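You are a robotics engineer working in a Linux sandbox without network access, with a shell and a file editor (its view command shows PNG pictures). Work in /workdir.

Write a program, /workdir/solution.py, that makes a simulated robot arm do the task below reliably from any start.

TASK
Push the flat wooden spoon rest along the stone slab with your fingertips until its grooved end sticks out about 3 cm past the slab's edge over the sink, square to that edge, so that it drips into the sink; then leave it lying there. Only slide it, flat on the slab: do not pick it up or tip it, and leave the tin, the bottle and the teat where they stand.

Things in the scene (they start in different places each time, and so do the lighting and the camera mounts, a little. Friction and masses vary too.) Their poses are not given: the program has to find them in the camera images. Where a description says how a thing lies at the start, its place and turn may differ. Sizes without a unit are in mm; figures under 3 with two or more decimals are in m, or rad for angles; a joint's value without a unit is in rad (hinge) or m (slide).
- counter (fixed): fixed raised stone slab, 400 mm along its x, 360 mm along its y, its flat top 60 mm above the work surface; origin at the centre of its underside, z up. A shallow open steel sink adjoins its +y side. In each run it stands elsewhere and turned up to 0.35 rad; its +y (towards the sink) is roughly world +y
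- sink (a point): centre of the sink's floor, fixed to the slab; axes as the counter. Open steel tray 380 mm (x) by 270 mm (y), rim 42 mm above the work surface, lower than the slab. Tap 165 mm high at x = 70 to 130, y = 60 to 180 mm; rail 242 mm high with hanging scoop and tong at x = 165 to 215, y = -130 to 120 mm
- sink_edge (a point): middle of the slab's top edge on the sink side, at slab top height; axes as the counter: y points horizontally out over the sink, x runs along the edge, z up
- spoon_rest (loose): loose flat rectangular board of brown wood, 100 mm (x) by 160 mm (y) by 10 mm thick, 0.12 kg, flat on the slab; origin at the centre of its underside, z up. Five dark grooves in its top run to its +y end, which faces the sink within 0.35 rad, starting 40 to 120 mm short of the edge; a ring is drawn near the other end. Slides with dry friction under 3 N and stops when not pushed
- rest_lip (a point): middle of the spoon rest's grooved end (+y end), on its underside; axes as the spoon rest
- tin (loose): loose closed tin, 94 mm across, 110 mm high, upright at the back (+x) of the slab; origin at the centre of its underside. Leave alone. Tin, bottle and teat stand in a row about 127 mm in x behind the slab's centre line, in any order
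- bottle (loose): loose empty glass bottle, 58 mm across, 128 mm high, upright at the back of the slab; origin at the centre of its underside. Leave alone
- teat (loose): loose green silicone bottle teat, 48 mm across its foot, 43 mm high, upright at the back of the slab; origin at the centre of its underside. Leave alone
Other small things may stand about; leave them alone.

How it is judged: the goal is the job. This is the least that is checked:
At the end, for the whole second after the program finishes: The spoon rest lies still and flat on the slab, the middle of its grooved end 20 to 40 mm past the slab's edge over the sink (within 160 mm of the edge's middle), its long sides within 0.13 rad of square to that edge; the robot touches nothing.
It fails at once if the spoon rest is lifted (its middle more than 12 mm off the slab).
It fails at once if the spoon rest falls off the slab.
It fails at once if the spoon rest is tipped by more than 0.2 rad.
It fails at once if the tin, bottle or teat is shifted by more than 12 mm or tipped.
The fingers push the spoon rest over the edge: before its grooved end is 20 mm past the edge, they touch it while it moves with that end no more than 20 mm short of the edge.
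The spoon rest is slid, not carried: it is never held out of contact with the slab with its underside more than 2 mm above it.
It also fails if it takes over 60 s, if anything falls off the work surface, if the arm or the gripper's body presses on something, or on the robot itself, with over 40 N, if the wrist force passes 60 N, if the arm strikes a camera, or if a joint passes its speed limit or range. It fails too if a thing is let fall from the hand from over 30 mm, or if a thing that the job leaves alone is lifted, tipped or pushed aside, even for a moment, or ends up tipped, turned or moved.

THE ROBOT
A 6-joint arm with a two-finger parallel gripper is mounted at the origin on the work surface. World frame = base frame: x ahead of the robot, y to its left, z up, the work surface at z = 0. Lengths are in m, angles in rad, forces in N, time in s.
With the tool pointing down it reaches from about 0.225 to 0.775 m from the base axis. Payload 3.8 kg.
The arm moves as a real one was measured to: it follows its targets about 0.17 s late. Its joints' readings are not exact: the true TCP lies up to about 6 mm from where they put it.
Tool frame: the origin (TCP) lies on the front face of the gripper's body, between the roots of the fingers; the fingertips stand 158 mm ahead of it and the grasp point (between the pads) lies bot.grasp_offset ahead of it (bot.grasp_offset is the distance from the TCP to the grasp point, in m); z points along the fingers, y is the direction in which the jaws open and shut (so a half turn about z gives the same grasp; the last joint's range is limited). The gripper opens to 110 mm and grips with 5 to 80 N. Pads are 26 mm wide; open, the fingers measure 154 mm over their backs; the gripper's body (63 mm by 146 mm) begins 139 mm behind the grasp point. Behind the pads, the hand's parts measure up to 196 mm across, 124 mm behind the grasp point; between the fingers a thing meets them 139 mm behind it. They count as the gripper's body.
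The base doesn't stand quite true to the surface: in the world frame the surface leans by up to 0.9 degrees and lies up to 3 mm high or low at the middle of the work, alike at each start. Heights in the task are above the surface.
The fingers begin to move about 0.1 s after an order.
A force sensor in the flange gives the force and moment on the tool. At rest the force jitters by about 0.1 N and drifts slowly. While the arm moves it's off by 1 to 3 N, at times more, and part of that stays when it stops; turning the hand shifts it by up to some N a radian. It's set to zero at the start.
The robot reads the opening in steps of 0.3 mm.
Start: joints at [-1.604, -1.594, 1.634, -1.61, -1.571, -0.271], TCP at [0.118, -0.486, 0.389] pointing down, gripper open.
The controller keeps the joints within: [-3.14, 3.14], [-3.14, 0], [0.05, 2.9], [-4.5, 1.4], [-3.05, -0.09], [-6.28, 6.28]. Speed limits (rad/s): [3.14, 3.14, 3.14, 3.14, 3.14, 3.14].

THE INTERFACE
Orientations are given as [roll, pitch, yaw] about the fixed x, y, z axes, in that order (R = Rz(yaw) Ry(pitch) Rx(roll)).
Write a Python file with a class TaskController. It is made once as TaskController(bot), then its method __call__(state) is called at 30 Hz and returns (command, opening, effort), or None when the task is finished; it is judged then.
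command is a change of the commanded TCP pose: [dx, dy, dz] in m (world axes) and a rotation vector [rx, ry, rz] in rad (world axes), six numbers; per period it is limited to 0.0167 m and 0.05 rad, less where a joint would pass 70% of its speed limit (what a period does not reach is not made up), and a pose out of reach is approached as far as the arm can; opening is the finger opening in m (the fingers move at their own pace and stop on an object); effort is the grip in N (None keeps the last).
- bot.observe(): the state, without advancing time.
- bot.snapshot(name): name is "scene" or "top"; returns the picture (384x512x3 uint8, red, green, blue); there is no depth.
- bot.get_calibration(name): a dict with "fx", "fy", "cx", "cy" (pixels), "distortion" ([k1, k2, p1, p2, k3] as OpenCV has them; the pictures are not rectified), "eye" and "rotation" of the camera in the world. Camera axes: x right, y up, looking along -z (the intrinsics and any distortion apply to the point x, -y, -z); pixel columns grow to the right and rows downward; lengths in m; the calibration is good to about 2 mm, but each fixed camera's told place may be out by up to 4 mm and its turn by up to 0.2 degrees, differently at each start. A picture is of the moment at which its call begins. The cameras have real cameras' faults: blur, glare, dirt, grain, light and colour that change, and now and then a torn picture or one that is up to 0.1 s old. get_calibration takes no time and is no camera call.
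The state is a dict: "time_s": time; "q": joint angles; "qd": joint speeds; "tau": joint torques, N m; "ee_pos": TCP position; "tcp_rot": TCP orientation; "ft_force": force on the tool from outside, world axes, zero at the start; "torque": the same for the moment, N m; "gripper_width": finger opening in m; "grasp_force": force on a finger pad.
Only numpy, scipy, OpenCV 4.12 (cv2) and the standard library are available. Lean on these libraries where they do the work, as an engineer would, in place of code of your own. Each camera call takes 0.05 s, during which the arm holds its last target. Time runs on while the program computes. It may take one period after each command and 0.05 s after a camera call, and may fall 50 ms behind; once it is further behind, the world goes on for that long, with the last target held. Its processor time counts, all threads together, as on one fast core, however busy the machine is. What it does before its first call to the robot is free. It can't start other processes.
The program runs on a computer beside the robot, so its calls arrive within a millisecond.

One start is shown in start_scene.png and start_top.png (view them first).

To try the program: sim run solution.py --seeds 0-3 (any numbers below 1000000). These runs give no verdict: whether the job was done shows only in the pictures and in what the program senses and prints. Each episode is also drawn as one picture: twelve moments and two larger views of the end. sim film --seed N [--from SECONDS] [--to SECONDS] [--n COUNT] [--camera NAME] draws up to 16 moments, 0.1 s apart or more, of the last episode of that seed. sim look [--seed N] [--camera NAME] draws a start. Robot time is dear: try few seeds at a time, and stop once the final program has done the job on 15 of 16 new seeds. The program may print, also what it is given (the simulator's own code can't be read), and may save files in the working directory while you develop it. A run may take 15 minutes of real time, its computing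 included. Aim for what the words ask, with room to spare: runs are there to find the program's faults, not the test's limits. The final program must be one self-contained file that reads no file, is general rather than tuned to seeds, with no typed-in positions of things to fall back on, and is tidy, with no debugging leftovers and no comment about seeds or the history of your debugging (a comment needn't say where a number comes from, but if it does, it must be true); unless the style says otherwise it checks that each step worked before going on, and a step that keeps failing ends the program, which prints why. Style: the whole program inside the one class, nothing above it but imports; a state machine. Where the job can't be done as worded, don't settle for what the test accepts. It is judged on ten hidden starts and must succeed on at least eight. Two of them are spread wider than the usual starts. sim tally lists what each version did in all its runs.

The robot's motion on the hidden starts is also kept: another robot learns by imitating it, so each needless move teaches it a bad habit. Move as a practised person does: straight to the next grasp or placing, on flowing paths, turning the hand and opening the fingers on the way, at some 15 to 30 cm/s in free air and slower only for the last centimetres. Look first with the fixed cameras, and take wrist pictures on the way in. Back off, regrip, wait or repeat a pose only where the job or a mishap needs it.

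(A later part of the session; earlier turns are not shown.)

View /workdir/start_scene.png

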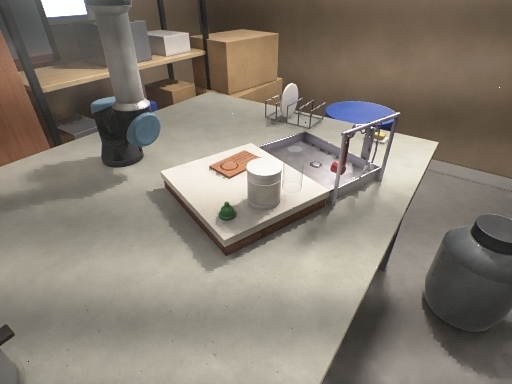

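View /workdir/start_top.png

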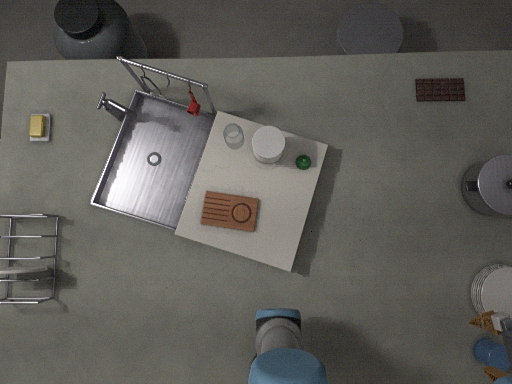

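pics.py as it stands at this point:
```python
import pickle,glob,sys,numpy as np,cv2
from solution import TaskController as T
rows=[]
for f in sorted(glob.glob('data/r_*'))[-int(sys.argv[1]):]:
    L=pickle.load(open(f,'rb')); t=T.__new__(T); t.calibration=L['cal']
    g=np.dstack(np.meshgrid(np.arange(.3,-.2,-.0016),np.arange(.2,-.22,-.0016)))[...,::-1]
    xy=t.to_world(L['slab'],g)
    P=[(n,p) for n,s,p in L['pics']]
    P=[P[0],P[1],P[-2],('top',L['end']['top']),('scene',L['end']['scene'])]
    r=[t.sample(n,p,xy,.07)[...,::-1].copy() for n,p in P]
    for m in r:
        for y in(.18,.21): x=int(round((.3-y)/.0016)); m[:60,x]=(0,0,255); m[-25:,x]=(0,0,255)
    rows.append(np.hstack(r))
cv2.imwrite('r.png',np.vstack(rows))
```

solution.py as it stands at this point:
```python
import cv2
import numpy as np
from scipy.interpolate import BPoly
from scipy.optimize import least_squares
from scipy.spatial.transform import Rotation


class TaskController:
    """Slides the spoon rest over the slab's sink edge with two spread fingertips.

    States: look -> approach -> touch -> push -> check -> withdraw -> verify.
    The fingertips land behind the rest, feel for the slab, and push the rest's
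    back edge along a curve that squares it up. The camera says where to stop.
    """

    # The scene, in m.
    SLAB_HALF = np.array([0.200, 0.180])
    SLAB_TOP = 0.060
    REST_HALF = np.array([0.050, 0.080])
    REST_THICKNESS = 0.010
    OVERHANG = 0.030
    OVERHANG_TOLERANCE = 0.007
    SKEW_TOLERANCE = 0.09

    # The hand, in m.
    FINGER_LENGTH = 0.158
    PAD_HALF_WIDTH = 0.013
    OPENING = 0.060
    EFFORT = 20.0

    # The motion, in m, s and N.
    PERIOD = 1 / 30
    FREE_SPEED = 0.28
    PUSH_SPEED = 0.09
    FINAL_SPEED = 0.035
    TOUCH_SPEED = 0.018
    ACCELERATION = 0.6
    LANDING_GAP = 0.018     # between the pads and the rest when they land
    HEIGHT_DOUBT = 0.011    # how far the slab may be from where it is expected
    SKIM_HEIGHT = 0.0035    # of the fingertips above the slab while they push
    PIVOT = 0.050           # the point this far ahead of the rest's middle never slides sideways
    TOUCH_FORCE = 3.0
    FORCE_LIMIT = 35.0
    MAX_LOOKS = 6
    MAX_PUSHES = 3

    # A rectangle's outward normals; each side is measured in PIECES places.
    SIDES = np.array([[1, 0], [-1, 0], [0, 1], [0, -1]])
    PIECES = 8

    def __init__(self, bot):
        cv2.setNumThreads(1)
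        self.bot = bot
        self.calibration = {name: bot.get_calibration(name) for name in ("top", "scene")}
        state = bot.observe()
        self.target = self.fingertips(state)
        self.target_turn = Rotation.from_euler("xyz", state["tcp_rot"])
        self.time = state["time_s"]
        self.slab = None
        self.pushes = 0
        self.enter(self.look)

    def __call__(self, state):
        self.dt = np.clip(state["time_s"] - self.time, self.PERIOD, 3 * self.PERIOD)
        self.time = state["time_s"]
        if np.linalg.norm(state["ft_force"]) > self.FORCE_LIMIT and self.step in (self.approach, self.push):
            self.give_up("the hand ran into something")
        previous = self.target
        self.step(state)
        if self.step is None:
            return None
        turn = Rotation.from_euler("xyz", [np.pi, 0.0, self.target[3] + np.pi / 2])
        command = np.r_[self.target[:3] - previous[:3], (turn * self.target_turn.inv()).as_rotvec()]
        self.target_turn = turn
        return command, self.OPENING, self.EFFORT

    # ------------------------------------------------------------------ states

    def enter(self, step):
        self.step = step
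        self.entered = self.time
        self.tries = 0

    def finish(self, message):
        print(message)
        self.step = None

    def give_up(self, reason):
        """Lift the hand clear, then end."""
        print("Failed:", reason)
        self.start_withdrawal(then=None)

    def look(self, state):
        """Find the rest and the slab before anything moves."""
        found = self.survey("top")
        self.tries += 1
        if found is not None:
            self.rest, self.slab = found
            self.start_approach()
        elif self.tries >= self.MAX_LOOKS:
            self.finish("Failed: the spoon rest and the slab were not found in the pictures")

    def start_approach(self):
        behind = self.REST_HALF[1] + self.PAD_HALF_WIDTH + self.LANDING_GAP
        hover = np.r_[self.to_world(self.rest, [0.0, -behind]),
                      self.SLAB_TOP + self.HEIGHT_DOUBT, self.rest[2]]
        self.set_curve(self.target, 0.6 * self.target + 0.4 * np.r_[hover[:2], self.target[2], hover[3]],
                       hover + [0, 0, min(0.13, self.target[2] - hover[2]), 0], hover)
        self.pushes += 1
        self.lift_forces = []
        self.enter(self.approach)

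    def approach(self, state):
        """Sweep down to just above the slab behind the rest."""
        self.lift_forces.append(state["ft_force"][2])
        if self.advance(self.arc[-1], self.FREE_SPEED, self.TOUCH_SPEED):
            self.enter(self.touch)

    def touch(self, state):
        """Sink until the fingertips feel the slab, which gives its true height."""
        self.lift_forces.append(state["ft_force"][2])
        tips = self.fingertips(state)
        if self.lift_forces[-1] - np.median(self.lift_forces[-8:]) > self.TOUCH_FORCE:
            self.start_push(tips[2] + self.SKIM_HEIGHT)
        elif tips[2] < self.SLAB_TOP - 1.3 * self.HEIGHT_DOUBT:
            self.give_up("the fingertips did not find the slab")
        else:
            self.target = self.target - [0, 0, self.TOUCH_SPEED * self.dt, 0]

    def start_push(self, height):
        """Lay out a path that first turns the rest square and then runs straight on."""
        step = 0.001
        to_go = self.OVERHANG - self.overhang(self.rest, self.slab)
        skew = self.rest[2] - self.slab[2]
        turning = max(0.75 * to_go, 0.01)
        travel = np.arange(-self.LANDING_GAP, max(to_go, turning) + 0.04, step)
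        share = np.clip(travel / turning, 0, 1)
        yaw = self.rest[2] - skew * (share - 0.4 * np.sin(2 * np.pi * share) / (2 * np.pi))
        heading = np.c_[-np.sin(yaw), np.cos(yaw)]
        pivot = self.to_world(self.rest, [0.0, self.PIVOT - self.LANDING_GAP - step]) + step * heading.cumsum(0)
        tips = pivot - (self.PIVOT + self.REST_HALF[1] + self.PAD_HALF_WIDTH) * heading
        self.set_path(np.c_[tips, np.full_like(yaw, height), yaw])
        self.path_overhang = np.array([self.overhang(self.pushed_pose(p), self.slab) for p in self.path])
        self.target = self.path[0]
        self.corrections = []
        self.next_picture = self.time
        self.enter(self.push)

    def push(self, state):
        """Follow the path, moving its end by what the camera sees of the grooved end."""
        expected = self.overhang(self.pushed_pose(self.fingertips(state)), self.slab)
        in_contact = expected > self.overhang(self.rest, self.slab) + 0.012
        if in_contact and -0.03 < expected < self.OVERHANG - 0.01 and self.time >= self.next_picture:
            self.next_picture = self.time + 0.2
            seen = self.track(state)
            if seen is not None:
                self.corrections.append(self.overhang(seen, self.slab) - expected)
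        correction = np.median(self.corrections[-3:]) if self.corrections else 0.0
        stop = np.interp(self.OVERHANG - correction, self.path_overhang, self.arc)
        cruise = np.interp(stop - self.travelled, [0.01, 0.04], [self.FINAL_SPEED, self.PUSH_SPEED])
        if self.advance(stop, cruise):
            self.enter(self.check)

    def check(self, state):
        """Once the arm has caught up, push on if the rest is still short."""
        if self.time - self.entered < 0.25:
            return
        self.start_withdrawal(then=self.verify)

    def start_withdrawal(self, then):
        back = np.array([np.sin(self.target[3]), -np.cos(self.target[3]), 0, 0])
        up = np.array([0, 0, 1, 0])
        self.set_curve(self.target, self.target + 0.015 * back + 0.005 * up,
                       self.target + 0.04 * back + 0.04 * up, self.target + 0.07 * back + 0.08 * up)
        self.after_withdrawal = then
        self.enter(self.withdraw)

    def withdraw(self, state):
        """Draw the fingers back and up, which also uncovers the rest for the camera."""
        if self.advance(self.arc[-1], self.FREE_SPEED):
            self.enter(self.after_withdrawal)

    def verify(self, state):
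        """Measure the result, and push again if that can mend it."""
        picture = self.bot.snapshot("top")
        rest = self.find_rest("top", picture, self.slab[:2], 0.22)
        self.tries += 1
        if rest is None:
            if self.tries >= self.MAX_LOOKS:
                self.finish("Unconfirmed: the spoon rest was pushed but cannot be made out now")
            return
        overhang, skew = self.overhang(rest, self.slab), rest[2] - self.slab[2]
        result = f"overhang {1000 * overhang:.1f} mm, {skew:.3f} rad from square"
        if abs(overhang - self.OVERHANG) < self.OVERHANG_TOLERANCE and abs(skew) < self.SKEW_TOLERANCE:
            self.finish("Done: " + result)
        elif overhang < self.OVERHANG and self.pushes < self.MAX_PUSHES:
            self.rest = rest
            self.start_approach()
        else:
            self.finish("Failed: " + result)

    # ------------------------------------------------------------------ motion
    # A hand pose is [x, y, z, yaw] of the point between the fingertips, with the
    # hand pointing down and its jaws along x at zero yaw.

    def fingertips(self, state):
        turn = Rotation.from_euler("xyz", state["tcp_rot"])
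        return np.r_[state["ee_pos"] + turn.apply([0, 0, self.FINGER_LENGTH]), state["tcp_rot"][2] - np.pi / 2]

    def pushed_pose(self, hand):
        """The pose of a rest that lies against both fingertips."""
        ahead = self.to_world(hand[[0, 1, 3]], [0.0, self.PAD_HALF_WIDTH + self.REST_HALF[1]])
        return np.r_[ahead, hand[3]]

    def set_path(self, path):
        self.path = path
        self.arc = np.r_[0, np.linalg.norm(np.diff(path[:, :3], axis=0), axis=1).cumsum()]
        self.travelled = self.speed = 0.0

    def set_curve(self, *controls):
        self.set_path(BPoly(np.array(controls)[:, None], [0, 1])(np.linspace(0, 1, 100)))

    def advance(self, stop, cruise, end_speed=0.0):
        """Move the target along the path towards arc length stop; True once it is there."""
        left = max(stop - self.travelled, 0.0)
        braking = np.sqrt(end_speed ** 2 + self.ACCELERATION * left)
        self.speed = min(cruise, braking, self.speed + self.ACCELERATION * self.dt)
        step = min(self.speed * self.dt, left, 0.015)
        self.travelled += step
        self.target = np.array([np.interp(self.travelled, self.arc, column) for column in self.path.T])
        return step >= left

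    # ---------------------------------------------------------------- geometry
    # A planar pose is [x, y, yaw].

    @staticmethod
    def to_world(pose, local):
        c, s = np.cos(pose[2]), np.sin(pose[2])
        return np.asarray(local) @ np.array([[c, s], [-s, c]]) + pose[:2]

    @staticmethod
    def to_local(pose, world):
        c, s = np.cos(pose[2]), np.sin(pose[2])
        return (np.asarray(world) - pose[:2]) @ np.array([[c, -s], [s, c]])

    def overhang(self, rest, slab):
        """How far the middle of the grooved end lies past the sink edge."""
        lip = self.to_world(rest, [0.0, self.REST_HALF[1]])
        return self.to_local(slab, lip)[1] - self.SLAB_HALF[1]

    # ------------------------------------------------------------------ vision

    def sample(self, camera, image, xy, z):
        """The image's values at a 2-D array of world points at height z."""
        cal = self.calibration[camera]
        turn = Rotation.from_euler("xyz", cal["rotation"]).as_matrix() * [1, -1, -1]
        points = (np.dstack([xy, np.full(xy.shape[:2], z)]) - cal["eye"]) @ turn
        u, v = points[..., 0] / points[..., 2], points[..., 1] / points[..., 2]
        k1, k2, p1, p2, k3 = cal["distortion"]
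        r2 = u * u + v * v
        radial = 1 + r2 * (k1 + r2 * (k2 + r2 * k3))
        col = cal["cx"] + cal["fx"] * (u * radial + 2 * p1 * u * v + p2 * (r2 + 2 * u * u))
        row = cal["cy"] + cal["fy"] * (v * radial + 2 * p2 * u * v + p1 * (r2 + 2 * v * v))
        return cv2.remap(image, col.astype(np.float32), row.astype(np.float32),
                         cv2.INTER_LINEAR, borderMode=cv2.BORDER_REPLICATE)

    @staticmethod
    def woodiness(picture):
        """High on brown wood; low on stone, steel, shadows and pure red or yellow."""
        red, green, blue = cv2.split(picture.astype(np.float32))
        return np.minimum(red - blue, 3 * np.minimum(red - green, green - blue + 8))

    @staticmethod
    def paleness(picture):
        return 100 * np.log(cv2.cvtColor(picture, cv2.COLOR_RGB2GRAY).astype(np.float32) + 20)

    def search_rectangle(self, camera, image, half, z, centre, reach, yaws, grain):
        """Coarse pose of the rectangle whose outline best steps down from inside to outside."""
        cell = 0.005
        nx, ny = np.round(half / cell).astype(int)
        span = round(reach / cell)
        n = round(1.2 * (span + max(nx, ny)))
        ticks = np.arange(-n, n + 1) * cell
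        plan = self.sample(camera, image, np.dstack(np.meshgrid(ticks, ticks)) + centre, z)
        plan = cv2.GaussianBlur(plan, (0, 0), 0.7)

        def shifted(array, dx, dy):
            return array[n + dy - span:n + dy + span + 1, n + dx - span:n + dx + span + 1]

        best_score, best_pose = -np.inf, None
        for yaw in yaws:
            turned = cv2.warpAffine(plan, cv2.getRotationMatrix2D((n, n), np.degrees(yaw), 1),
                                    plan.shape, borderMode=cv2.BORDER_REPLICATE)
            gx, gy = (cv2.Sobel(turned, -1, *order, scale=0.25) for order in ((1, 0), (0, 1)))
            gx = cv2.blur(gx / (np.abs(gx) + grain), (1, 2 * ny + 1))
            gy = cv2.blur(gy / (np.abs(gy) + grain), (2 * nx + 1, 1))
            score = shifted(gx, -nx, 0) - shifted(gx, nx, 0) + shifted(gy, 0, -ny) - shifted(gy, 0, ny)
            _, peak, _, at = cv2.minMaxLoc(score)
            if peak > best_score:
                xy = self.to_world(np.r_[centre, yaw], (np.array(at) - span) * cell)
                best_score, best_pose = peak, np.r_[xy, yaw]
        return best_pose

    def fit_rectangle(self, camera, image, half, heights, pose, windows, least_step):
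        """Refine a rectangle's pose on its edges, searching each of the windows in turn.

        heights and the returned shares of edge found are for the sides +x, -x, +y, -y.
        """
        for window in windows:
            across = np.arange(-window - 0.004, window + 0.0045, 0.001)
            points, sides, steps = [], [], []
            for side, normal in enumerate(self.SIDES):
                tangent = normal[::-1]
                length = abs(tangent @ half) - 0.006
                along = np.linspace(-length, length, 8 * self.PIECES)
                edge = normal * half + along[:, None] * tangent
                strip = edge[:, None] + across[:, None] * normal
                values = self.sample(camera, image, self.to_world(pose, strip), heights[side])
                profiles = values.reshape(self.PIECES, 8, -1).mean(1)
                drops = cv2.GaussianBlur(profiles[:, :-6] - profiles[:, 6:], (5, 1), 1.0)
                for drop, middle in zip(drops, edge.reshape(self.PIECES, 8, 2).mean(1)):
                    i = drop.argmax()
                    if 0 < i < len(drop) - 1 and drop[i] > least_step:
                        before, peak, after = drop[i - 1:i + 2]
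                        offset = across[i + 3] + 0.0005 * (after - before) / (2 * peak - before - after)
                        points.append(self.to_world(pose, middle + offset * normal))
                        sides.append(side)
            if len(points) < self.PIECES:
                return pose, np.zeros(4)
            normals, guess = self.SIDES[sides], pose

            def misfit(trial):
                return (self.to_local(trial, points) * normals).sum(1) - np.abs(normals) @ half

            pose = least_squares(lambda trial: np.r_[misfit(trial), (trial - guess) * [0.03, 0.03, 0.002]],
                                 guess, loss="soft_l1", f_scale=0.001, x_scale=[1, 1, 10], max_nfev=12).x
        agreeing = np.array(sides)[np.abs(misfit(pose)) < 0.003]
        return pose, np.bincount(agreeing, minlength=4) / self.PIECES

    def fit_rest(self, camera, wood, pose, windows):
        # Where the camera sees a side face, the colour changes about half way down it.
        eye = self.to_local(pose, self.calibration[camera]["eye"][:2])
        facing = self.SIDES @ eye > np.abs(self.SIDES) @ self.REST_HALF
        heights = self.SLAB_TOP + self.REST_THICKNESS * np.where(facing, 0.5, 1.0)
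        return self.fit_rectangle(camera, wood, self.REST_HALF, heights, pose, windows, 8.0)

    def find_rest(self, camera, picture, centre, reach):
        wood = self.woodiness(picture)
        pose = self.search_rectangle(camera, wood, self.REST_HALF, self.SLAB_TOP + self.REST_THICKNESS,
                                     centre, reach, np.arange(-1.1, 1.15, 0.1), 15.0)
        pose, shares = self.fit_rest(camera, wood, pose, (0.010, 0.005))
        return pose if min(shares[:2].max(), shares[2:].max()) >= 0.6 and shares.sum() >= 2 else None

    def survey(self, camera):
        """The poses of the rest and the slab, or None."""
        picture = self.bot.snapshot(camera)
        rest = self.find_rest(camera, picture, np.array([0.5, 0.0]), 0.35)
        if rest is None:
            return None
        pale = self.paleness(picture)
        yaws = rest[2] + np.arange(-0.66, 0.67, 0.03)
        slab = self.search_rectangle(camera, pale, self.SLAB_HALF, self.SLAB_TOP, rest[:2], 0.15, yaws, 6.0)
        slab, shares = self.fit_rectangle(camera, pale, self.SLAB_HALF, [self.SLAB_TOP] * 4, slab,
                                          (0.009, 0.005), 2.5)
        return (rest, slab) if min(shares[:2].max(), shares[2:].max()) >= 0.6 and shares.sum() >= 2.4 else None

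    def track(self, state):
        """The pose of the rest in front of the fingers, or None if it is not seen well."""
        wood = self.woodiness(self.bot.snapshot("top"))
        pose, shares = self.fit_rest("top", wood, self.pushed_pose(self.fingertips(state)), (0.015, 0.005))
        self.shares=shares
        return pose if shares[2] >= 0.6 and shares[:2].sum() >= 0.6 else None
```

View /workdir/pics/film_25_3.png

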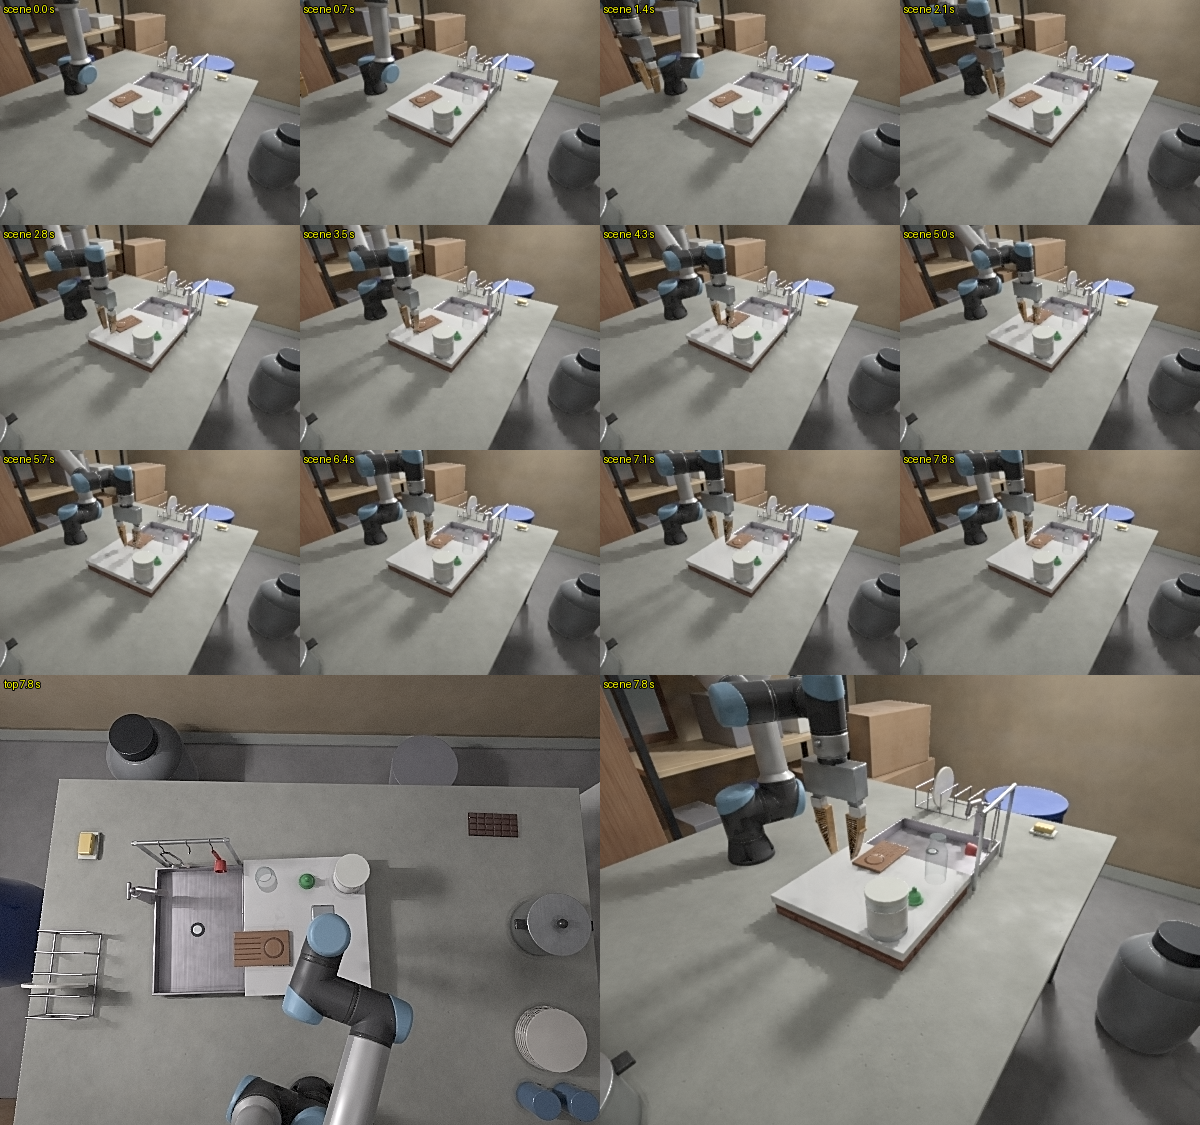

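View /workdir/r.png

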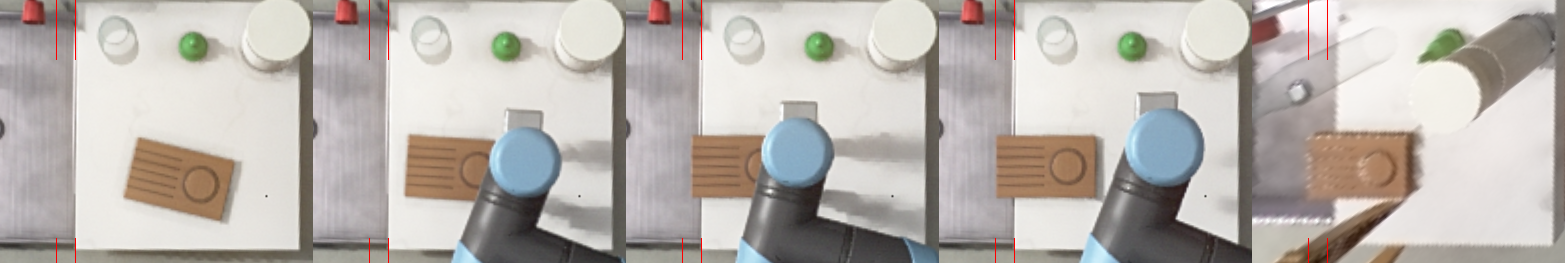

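```bash
cd /workdir; sim run dbg.py --seeds 8-13 | grep -v drawn; python3 pics.py 6
```

View /workdir/r.png

```text
seed 8: ran (7.57 s)
  peaks (forces smoothed over 0.04 s; joint_speed as a share of its limit): {'wrist_N': 13.9, 'joint_speed': 0.22}
  printed:
    Done: overhang 30.5 mm, 0.001 rad from square
    start oh -88 skew -0.09 corr [ 0.1 -2.8 -0.1  0.5] land [456.5 -55.5  69.8 201.2]
seed 9: ran (8.07 s)
  peaks (forces smoothed over 0.04 s; joint_speed as a share of its limit): {'wrist_N': 10.72, 'joint_speed': 0.2}
  printed:
    Done: overhang 30.8 mm, -0.006 rad from square
    start oh -63 skew 0.30 corr [0.1 3.2 4.  1. ] land [554.7 -29.5  68.1 193.3]
seed 10: ran (7.93 s)
  peaks (forces smoothed over 0.04 s; joint_speed as a share of its limit): {'wrist_N': 13.97, 'joint_speed': 0.25}
  printed:
    Done: overhang 29.9 mm, 0.001 rad from square
    start oh -105 skew 0.24 corr [4.  4.5 4.2 4.3] land [ 461.7   11.8   69.3 -246.7]
seed 11: ran (7.63 s)
  peaks (forces smoothed over 0.04 s; joint_speed as a share of its limit): {'wrist_N': 13.64, 'joint_speed': 0.38}
  printed:
    Done: overhang 31.1 mm, 0.001 rad from square
    start oh -61 skew -0.25 corr [-0.7 -0.6] land [ 469.    47.4   69.2 -327.7]
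seed 12: ran (8.25 s)
  peaks (forces smoothed over 0.04 s; joint_speed as a share of its limit): {'wrist_N': 17.93, 'joint_speed': 0.39}
  printed:
    Done: overhang 29.8 mm, -0.004 rad from square
    start oh -100 skew -0.27 corr [3.4 4.1 4.6 4.3] land [ 452.2  149.5   68.6 -225.3]
seed 13: ran (7.43 s)
  peaks (forces smoothed over 0.04 s; joint_speed as a share of its limit): {'wrist_N': 12.22, 'joint_speed': 0.37}
  printed:
    Done: overhang 29.2 mm, 0.003 rad from square
    start oh -62 skew -0.35 corr [7.8 8.9 8.4 8.2] land [ 455.7   -5.5   69.8 -166. ]
6 run
```

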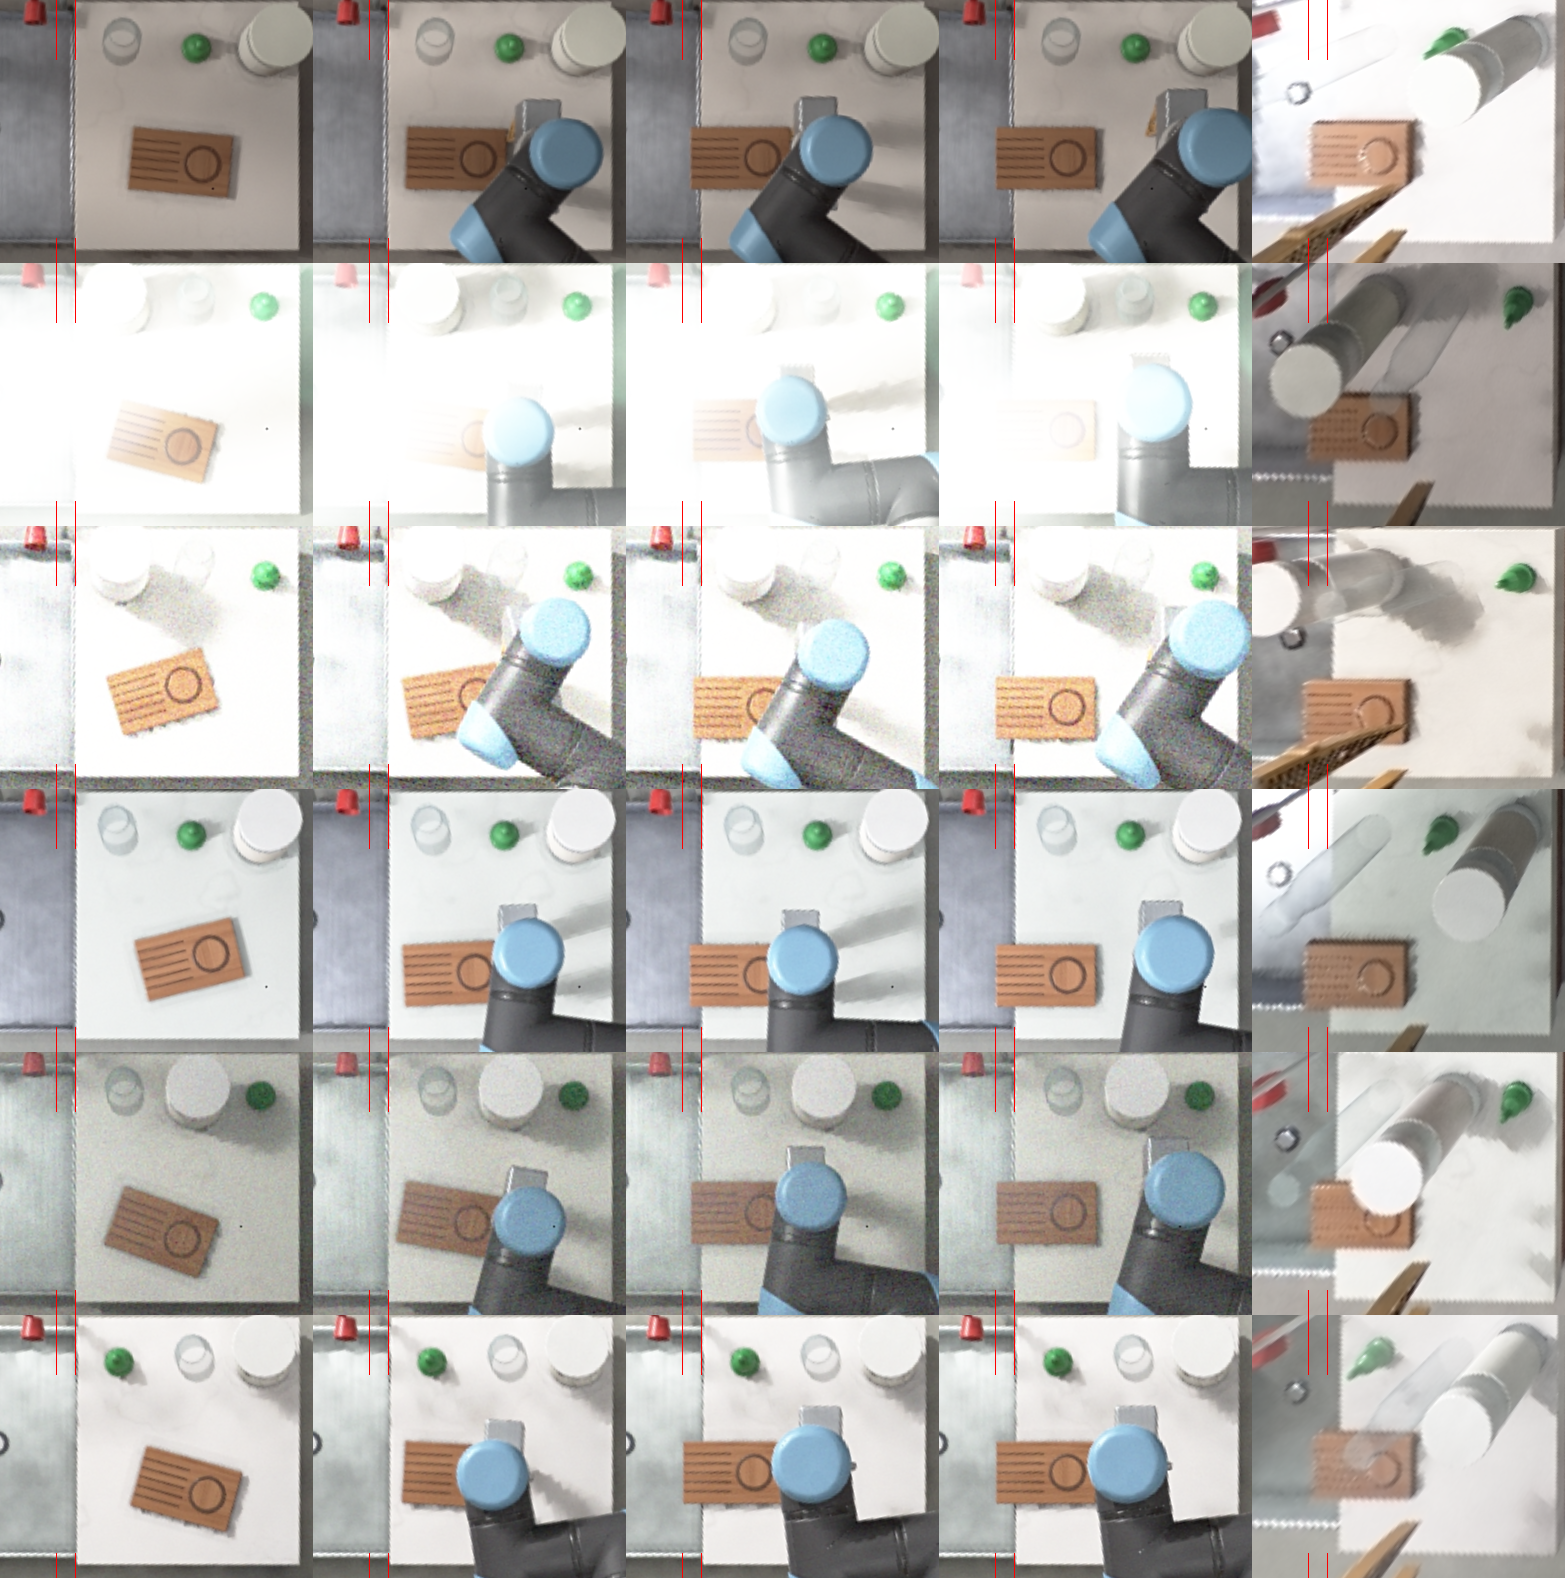

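```bash
cd /workdir; cat > ed.py <<'E'
s=open('solution.py').read()
def rep(a,b):
    global s
    assert s.count(a)==1,a
    s=s.replace(a,b)
def between(a,b,new):
    global s
    i=s.index(a); j=s.index(b,i) if b else len(s)
    s=s[:i]+new+s[j:]
rep('''back edge along a curve that squares it up. The camera says where to stop.
''','''back edge along a curve that squares it up. The cameras say where to stop: each
    measures the rest against its own view of the slab, so its mounting error cancels.
''')
rep("LANDING_GAP = 0.018 ","LANDING_GAP = 0.020 ")
rep("HEIGHT_DOUBT = 0.011","HEIGHT_DOUBT = 0.012")
rep("SKIM_HEIGHT = 0.0035","SKIM_HEIGHT = 0.004 ")
rep("TOUCH_FORCE = 3.0","TOUCH_FORCE = 3.5")
rep("    MAX_LOOKS = 6\n","    SETTLING_TIME = 0.25\n    MAX_LOOKS = 8\n    MAX_NUDGES = 2\n")
rep("    # The hand, in m.\n","    # The hand, in m and N.\n")
rep('''    # A rectangle's outward''','''    # The cameras in order of preference, and the square in front of the arm that is searched.
    CAMERAS = ("top", "scene")
    WORKSPACE_CENTRE = np.array([0.5, 0.0])
    WORKSPACE_HALF = 0.35

    # A rectangle's outward''')
rep('for name in ("top", "scene")}','for name in self.CAMERAS}')
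rep("        self.slab = None\n","        self.sightings = {name: [] for name in self.CAMERAS}\n        self.slabs = {}\n")
rep('''        if np.linalg.norm(state["ft_force"]) > self.FORCE_LIMIT and self.step in (self.approach, self.push):
''','''        advancing = self.step in (self.approach, self.touch, self.push)
        if advancing and np.linalg.norm(state["ft_force"]) > self.FORCE_LIMIT:
''')
between("    def look(","        behind =",'''    def look(self, state):
        """Find the rest and the slab before anything moves."""
        self.tries += 1
        for camera in self.CAMERAS:
            if camera not in self.slabs:
                self.survey(camera)
        if self.CAMERAS[0] in self.slabs or (self.slabs and self.tries >= self.MAX_LOOKS):
            camera = self.usable_cameras()[0]
            self.start_approach(camera, self.sightings[camera][-1][0])
        elif self.tries >= self.MAX_LOOKS:
            self.finish("Failed: the spoon rest and the slab were not found in the pictures")

    def start_approach(self, camera, rest):
        self.rest, self.slab = rest, self.slabs[camera]
''')
between("        self.set_curve(self.target, 0.6","        self.pushes += 1",'''        level = self.target + [0.4, 0.4, 0, 0.4] * (hover - self.target)
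        above = hover + [0, 0, min(0.13, self.target[2] - hover[2]), 0]
        self.set_curve(self.target, level, above, hover)
''')
rep('''        if self.lift_forces[-1] - np.median(self.lift_forces[-8:]) > self.TOUCH_FORCE:
''','''        felt = self.lift_forces[-1] - np.median(self.lift_forces[-8:]) > self.TOUCH_FORCE
        if felt and tips[2] < self.SLAB_TOP + 1.2 * self.HEIGHT_DOUBT:
''')
rep("self.SLAB_TOP - 1.3 * self","self.SLAB_TOP - 1.2 * self")
rep("        self.corrections = []\n","        self.corrections = []\n        self.nudges = 0\n")
rep('''                self.corrections.append(self.overhang(seen, self.slab) - expected)
''','''                self.corrections.append(seen - expected)
''')
rep('''        expected = self.overhang(self.pushed_pose(self.fingertips(state)), self.slab)
''','''        expected = self.expected_overhang(state)
''')
rep("cameras say","cameras say")
rep("by what the camera sees of","by what the cameras see of")
between("        if self.time - self.entered < 0.25","    def start_withdrawal",'''        if self.time - self.entered < self.SETTLING_TIME:
            return
        seen = self.track(state)
        short = seen is not None and seen < self.OVERHANG - 0.6 * self.OVERHANG_TOLERANCE
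        if short and self.nudges < self.MAX_NUDGES:
            self.nudges += 1
            self.corrections = [seen - self.expected_overhang(state)]
            self.speed = 0.0
            self.enter(self.push)
        else:
            self.start_withdrawal(then=self.verify)

''')
between('        picture = self.bot.snapshot("top")\n        rest = self.find_rest("top"','        result =','''        cameras = self.usable_cameras()
        camera = cameras[self.tries // 2 % len(cameras)]
        self.tries += 1
        slab = self.slabs[camera]
        rest = self.find_rest(camera, self.bot.snapshot(camera), slab[:2], self.SLAB_HALF.max())
        if rest is None:
            if self.tries >= self.MAX_LOOKS:
                self.finish("Unconfirmed: the spoon rest was pushed but cannot be made out now")
            return
        overhang, skew = self.overhang(rest, slab), rest[2] - slab[2]
''')
rep('''            self.rest = rest
            self.start_approach()
''','''            self.start_approach(camera, rest)
''')
rep('''    def set_path(self''','''    def expected_overhang(self, state):
        return self.overhang(self.pushed_pose(self.fingertips(state)), self.slab)

    def set_path(self''')
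rep("np.abs(misfit(pose)) < 0.003","np.abs(misfit(pose)) < 0.0035")
rep("    def fit_rest(",'''    @staticmethod
    def pinned(shares, least_total):
        """Whether enough of a rectangle's outline was found to fix it in both directions."""
        return min(shares[:2].max(), shares[2:].max()) >= 0.6 and shares.sum() >= least_total

    def fit_rest(''')
between("        return pose if min(shares",None,'''        return pose if self.pinned(shares, 2.0) else None

    def find_slab(self, camera, picture, rest):
        pale = self.paleness(picture)
        yaws = rest[2] + np.arange(-0.66, 0.67, 0.03)
        pose = self.search_rectangle(camera, pale, self.SLAB_HALF, self.SLAB_TOP, rest[:2], 0.15, yaws, 6.0)
        pose, shares = self.fit_rectangle(camera, pale, self.SLAB_HALF, [self.SLAB_TOP] * 4, pose,
                                          (0.009, 0.005), 2.5)
        return pose if self.pinned(shares, 2.4) else None

    def survey(self, camera):
        """Take a picture of the rest and the slab; trust the camera once two pictures agree."""
        picture = self.bot.snapshot(camera)
        rest = self.find_rest(camera, picture, self.WORKSPACE_CENTRE, self.WORKSPACE_HALF)
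        slab = None if rest is None else self.find_slab(camera, picture, rest)
        if slab is None:
            return
        poses = np.array([rest, slab])
        for earlier in self.sightings[camera]:
            if np.all(np.abs(poses - earlier) < [0.003, 0.003, 0.03]):
                self.slabs[camera] = (slab + earlier[1]) / 2
        self.sightings[camera].append(poses)

    def usable_cameras(self):
        return [camera for camera in self.CAMERAS if camera in self.slabs]

    def track(self, state):
        """The overhang of the rest in front of the fingers, or None if no camera sees it well."""
        for camera in self.usable_cameras():
            slab = self.slabs[camera]
            guess = self.pushed_pose(self.fingertips(state)) + slab - self.slab
            wood = self.woodiness(self.bot.snapshot(camera))
            pose, shares = self.fit_rest(camera, wood, guess, (0.016, 0.005))
            if shares[2] >= 0.6 and shares[:2].sum() >= 0.6:
                return self.overhang(pose, slab)
            break
        return None
''')
between('    def track(',None,'''    def track(self):
        """How much further the rest sticks out than the hand's pose implies, or None if unseen."""
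        for camera in self.usable_cameras():
            slab = self.slabs[camera]
            expected = self.pushed_pose(self.fingertips(self.bot.observe()))
            wood = self.woodiness(self.bot.snapshot(camera))
            pose, shares = self.fit_rest(camera, wood, expected + slab - self.slab, (0.016, 0.005))
            if shares[2] >= 0.6 and shares[:2].sum() >= 0.6:
                return self.overhang(pose, slab) - self.overhang(expected, self.slab)
        return None
''')
rep('''            seen = self.track(state)
            if seen is not None:
                self.corrections.append(seen - expected)
''','''            surplus = self.track()
            if surplus is not None:
                self.corrections.append(surplus)
''')
rep('''        seen = self.track(state)
        short = seen is not None and seen < self.OVERHANG - 0.6 * self.OVERHANG_TOLERANCE
        if short and self.nudges < self.MAX_NUDGES:
            self.nudges += 1
            self.corrections = [seen - self.expected_overhang(state)]
''','''        surplus = self.track()
        shortfall = 0.0 if surplus is None else self.OVERHANG - self.expected_overhang(state) - surplus
        if shortfall > 0.6 * self.OVERHANG_TOLERANCE and self.nudges < self.MAX_NUDGES:
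            self.nudges += 1
            self.corrections = [surplus]
''')
open('solution.py','w').write(s)
E
python3 ed.py; cat > tv2.py <<'E'
import pickle,glob,numpy as np
from solution import TaskController as T
np.set_printoptions(precision=1,suppress=True,linewidth=200)
for i,f in enumerate(sorted(glob.glob('data/g_*'))):
    d=pickle.load(open(f,'rb')); t=T.__new__(T); t.calibration={n:d['c'+n] for n in T.CAMERAS}
    o=[]
    for n in T.CAMERAS:
        for p in d[n]:
            r=t.find_rest(n,p,T.WORKSPACE_CENTRE,.35); s=None if r is None else t.find_slab(n,p,r)
            o.append('    no rest       ' if r is None else '    no slab       ' if s is None else '%6.1f %5.2f %5.2f'%(t.overhang(r,s)*1e3,r[2]-s[2],s[2]))
    print('%2d'%i,' | '.join(o))
E
python3 tv2.py
```

```text
 0  -86.7 -0.06  0.32 |  -86.7 -0.07  0.32 |  -86.7 -0.07  0.32 |  -87.4 -0.06  0.30 |  -87.7 -0.06  0.30 |  -87.6 -0.06  0.30
 1  -60.2  0.16 -0.34 |  -60.2  0.16 -0.34 |  -60.2  0.16 -0.34 |     no slab        |     no rest        |     no rest       
 2  -88.0 -0.24  0.06 |  -88.0 -0.24  0.06 |  -88.0 -0.24  0.06 |  -89.1 -0.23  0.04 |  -89.0 -0.23  0.04 |  -89.1 -0.23  0.04
 3  -73.7 -0.31 -0.29 |  -73.5 -0.31 -0.29 |  -73.4 -0.31 -0.29 |  -72.5 -0.28 -0.32 |  -72.4 -0.28 -0.32 |  -72.8 -0.28 -0.32
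 4  -93.0 -0.32 -0.15 |  -93.0 -0.32 -0.15 |  -93.0 -0.32 -0.15 |  -91.5 -0.33 -0.16 |  -92.7 -0.34 -0.17 |  -93.7 -0.31 -0.17
 5  -90.9 -0.23 -0.30 |  -90.9 -0.23 -0.30 |  -90.9 -0.23 -0.30 |     no slab        |     no slab        |     no slab       
 6  -75.6 -0.12 -0.09 |  -75.7 -0.12 -0.09 |  -75.7 -0.12 -0.09 |  -76.8 -0.13 -0.10 |  -77.0 -0.13 -0.10 |  -76.9 -0.13 -0.10
 7  -63.8  0.22 -0.19 |  -63.8  0.23 -0.19 |  -63.8  0.22 -0.19 |     no rest        |     no rest        |     no rest       
 8  -62.8  0.30  0.19 |  -62.7  0.29  0.19 |  -62.7  0.30  0.19 |  -62.1  0.31  0.18 |  -62.2  0.31  0.18 |  -62.3  0.31  0.18
 9  -88.2 -0.09  0.20 |  -88.1 -0.09  0.20 |  -88.1 -0.09  0.20 |  -89.4 -0.09  0.19 |  -89.5 -0.09  0.19 |  -89.5 -0.09  0.19
10  -60.8 -0.25 -0.33 |  -61.1 -0.26 -0.33 |  -60.5 -0.26 -0.33 |  -59.9 -0.26 -0.36 |     no slab        |  -59.7 -0.27 -0.36
11 -104.7  0.24 -0.25 | -104.6  0.24 -0.25 | -104.7  0.24 -0.25 |     no slab        |     no slab        | -101.1  0.27 -0.28
12 -100.0 -0.27 -0.23 | -100.0 -0.27 -0.23 | -100.0 -0.27 -0.23 |  -97.8 -0.27 -0.24 |  -97.8 -0.28 -0.24 |  -97.8 -0.27 -0.24
13  -62.1 -0.35 -0.17 |  -62.1 -0.35 -0.17 |  -62.3 -0.35 -0.17 |     no slab        |     no slab        |     no slab       
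14 -101.8 -0.11 -0.32 | -101.9 -0.11 -0.32 | -101.9 -0.11 -0.32 | -103.1 -0.12 -0.33 | -102.9 -0.11 -0.34 | -103.0 -0.11 -0.33
15  -80.3  0.15  0.25 |  -80.3  0.15  0.25 |  -80.3  0.15  0.25 |  -81.7  0.17  0.23 |  -80.8  0.18  0.23 |  -80.0  0.18  0.23
16 -110.6  0.25 -0.11 | -110.5  0.25 -0.11 | -110.7  0.25 -0.11 | -108.5  0.27 -0.12 | -108.3  0.26 -0.12 | -108.6  0.26 -0.12
17  -88.7  0.08 -0.09 |  -88.7  0.08 -0.09 |  -88.8  0.08 -0.09 |     no slab        |     no slab        |     no slab       
18  -70.2  0.03 -0.31 |  -70.2  0.03 -0.31 |  -70.2  0.03 -0.31 |     no slab        |     no slab        |     no slab       
19  -80.2  0.05 -0.29 |  -80.4  0.05 -0.29 |  -80.2  0.05 -0.29 |  -81.0  0.07 -0.31 |  -81.1  0.07 -0.31 |  -81.4  0.07 -0.31
20 -109.7  0.34  0.02 | -109.7  0.34  0.02 | -109.8  0.34  0.02 |     no slab        |     no slab        |     no slab       
21  -58.8 -0.27 -0.29 |  -58.7 -0.27 -0.29 |  -58.7 -0.27 -0.29 |     no rest        |     no rest        |     no rest       
22  -57.6  0.24  0.11 |  -57.6  0.24  0.11 |  -57.6  0.24  0.11 |     no rest        |     no rest        |     no rest       
23  -64.2 -0.20 -0.27 |  -64.2 -0.20 -0.27 |  -64.2 -0.20 -0.27 |  -63.0 -0.18 -0.30 |  -63.3 -0.18 -0.30 |  -63.1 -0.18 -0.30
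```

```bash
cd /workdir; cat > ov.py <<'E'
import pickle,glob,numpy as np,cv2
from solution import TaskController as T
fs=sorted(glob.glob('data/g_*'));out=[]
for i in (5,13,17,20,18,22):
    d=pickle.load(open(fs[i],'rb')); t=T.__new__(T); t.calibration={n:d['c'+n] for n in T.CAMERAS}
    p=d['top'][0]; r=t.find_rest('top',p,T.WORKSPACE_CENTRE,.35); s=t.find_slab('top',p,r)
    g=np.dstack(np.meshgrid(np.arange(.25,-.25,-.001),np.arange(.25,-.25,-.001)))[...,::-1]
    m=t.sample('scene',d['scene'][0],t.to_world(s,g),.06)[...,::-1].copy()
    pale=t.paleness(d['scene'][0])
    c=t.search_rectangle('scene',pale,T.SLAB_HALF,.06,r[:2],.15,r[2]+np.arange(-.66,.67,.03),6.)
    for q,col in((s,(0,0,255)),(c,(0,255,0))):
        k=t.to_local(s,t.to_world(q,T.SLAB_HALF*[[1,1],[1,-1],[-1,-1],[-1,1]]))
        cv2.polylines(m,[((.25-k[:,::-1])*1000).round().astype(np.int32)],True,col)
    out.append(m)
cv2.imwrite('r.png',np.vstack([np.hstack(out[:3]),np.hstack(out[3:])]))
E
python3 ov.py
```

View /workdir/r.png

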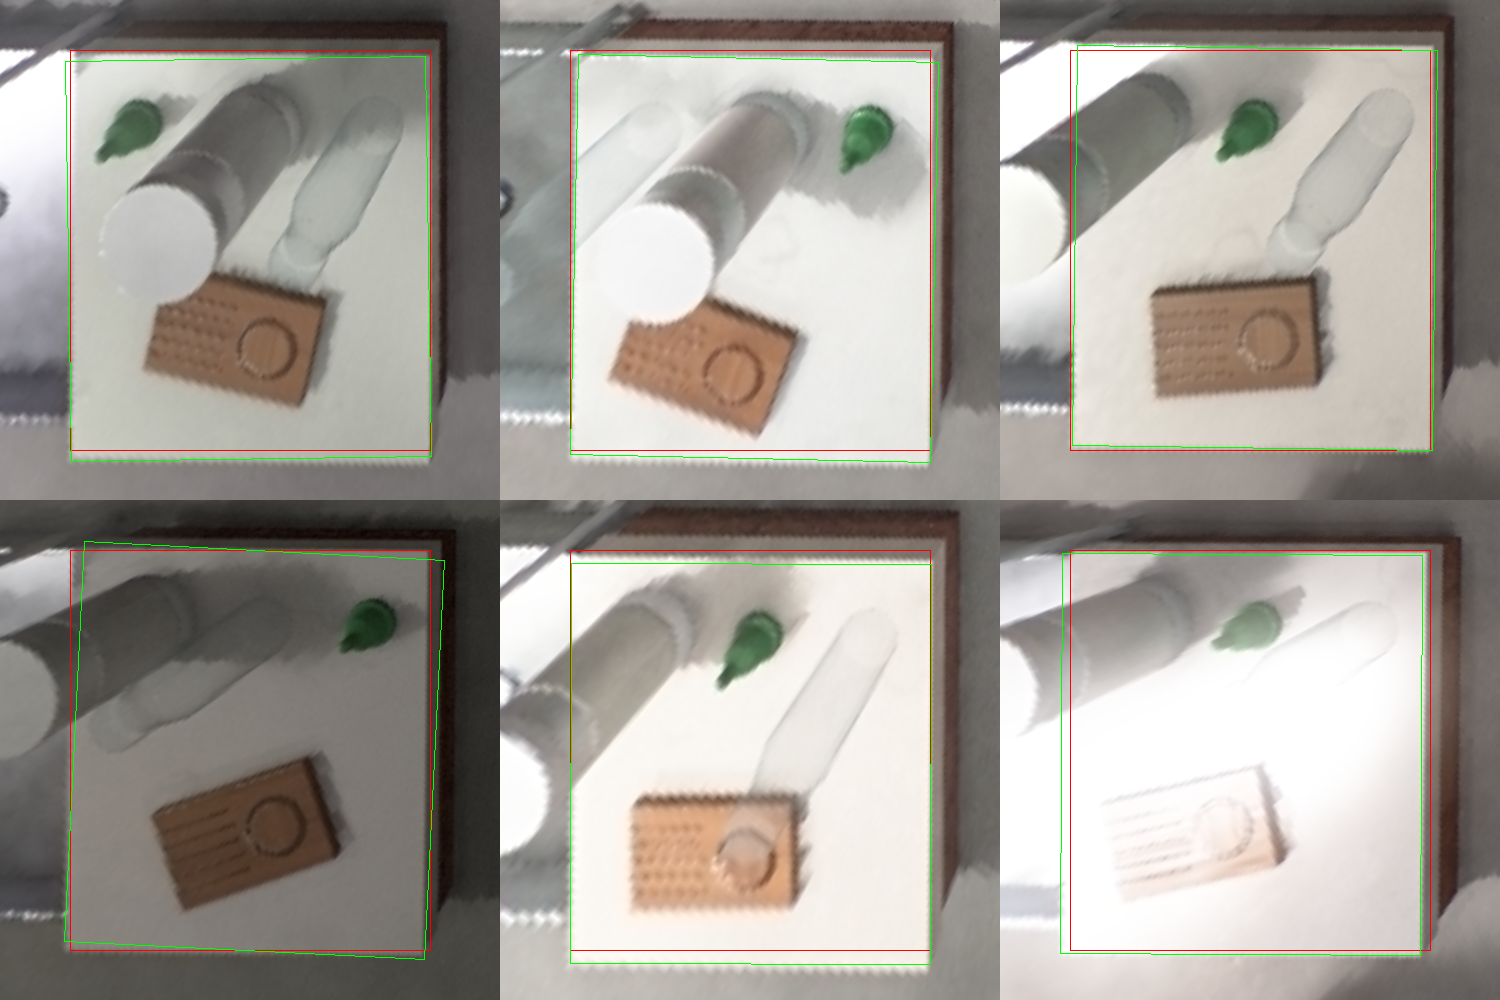

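```bash
cd /workdir; cat > ed2.py <<'E'
exec(open('ed.py').read().split("rep('''back edge")[0])
between("            normals, guess = self.SIDES[sides], pose","        agreeing =",'''            normals, guess = self.SIDES[sides], np.r_[pose, 0.0]

            def misfit(trial):
                return (self.to_local(trial, points) * normals).sum(1) - np.abs(normals) @ (half + [trial[3], 0])

            fit = least_squares(lambda trial: np.r_[misfit(trial), (trial - guess) * [0.03, 0.03, 0.002, 0.3]],
                                guess, loss="soft_l1", f_scale=0.001, x_scale=[1, 1, 10, 1], max_nfev=12).x
            pose = fit[:3]
''')
rep("np.abs(misfit(pose)) < 0.0035","np.abs(misfit(fit)) < 0.003")
rep('''for the sides +x, -x, +y, -y.
''','''for the sides +x, -x, +y, -y.
        The width may give a little, as the lean of the surface stretches it in a slanting view.
''')
rep("(0.009, 0.005), 2.5","(0.012, 0.009, 0.007), 2.5")
rep("(0.010, 0.005))","(0.010, 0.006))")
open('solution.py','w').write(s)
E
python3 ed2.py; python3 tv2.py
```

```text
 0  -86.7 -0.06  0.32 |  -86.7 -0.06  0.32 |  -86.7 -0.06  0.32 |  -87.4 -0.06  0.30 |  -87.6 -0.06  0.30 |  -87.6 -0.06  0.30
 1  -60.2  0.16 -0.34 |  -60.2  0.16 -0.34 |  -60.2  0.16 -0.34 |     no rest        |     no rest        |     no rest       
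 2  -88.1 -0.24  0.06 |  -88.2 -0.24  0.06 |  -88.2 -0.24  0.06 |  -89.2 -0.24  0.05 |  -88.9 -0.23  0.05 |  -89.1 -0.24  0.05
 3  -73.7 -0.31 -0.29 |  -73.5 -0.31 -0.29 |  -73.4 -0.31 -0.29 |  -73.1 -0.30 -0.30 |  -73.4 -0.31 -0.30 |  -73.8 -0.31 -0.30
 4  -93.0 -0.32 -0.15 |  -93.0 -0.32 -0.15 |  -93.0 -0.32 -0.15 |  -92.6 -0.32 -0.16 |  -92.3 -0.33 -0.16 |     no rest       
 5  -90.9 -0.23 -0.30 |  -90.9 -0.23 -0.30 |  -90.9 -0.23 -0.30 |     no rest        |  -85.4 -0.22 -0.32 |  -85.5 -0.22 -0.32
 6  -75.6 -0.12 -0.09 |  -75.7 -0.12 -0.09 |  -75.7 -0.12 -0.09 |  -75.8 -0.12 -0.09 |  -76.5 -0.13 -0.09 |  -76.1 -0.13 -0.09
 7  -63.8  0.22 -0.19 |  -63.8  0.22 -0.19 |  -63.9  0.22 -0.19 |     no rest        |     no rest        |     no rest       
 8  -62.9  0.30  0.19 |  -62.6  0.29  0.19 |  -62.6  0.29  0.19 |  -61.7  0.30  0.19 |  -61.8  0.30  0.19 |  -61.9  0.30  0.19
 9  -88.2 -0.09  0.20 |  -88.2 -0.09  0.20 |  -88.1 -0.09  0.20 |  -89.4 -0.09  0.20 |  -89.4 -0.09  0.20 |  -89.4 -0.09  0.19
10  -60.8 -0.25 -0.33 |  -61.0 -0.26 -0.33 |  -60.3 -0.26 -0.33 |  -58.5 -0.27 -0.35 |  -58.0 -0.26 -0.35 |  -58.1 -0.26 -0.35
11 -104.7  0.24 -0.25 | -104.6  0.24 -0.25 | -104.6  0.24 -0.25 |     no slab        |     no rest        | -101.0  0.25 -0.26
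12 -100.0 -0.27 -0.23 | -100.0 -0.27 -0.23 | -100.0 -0.27 -0.23 |     no rest        |  -98.4 -0.27 -0.24 |  -98.1 -0.26 -0.24
13  -62.1 -0.35 -0.17 |  -62.1 -0.35 -0.17 |  -62.3 -0.35 -0.17 |  -62.0 -0.34 -0.18 |  -62.0 -0.35 -0.18 |  -62.0 -0.35 -0.18
14 -101.8 -0.11 -0.32 | -101.9 -0.11 -0.32 | -101.9 -0.11 -0.32 | -103.1 -0.11 -0.33 | -103.0 -0.11 -0.33 | -102.8 -0.11 -0.33
15  -80.3  0.15  0.26 |  -80.3  0.15  0.26 |  -80.4  0.15  0.25 |  -81.0  0.17  0.24 |  -79.8  0.17  0.24 |  -79.5  0.17  0.24
16 -110.5  0.25 -0.11 | -110.4  0.25 -0.11 | -110.6  0.25 -0.11 |     no slab        | -107.8  0.26 -0.12 | -108.1  0.26 -0.12
17  -88.8  0.08 -0.09 |  -88.7  0.08 -0.09 |  -88.8  0.08 -0.09 |  -78.5  0.08 -0.10 |  -78.5  0.08 -0.10 |  -78.6  0.08 -0.10
18  -70.2  0.03 -0.31 |  -70.2  0.03 -0.31 |  -70.2  0.03 -0.31 |  -71.1  0.02 -0.32 |  -71.1  0.02 -0.32 |  -71.3  0.02 -0.32
19  -80.4  0.05 -0.29 |  -80.4  0.05 -0.29 |  -80.4  0.05 -0.29 |  -80.1  0.06 -0.31 |  -79.8  0.06 -0.31 |  -80.3  0.06 -0.31
20 -109.7  0.34  0.02 | -109.7  0.34  0.02 | -109.9  0.34  0.02 |  -95.8  0.35  0.01 |  -95.6  0.35  0.01 |  -95.9  0.35  0.01
21  -58.8 -0.27 -0.29 |  -58.7 -0.27 -0.29 |  -58.7 -0.27 -0.29 |     no rest        |     no rest        |     no rest       
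22  -57.6  0.24  0.11 |  -57.6  0.24  0.11 |  -57.6  0.24  0.11 |     no rest        |     no rest        |     no rest       
23  -64.2 -0.20 -0.27 |  -64.2 -0.20 -0.27 |  -64.2 -0.20 -0.27 |  -62.7 -0.18 -0.29 |  -63.0 -0.19 -0.29 |  -62.8 -0.19 -0.29
```

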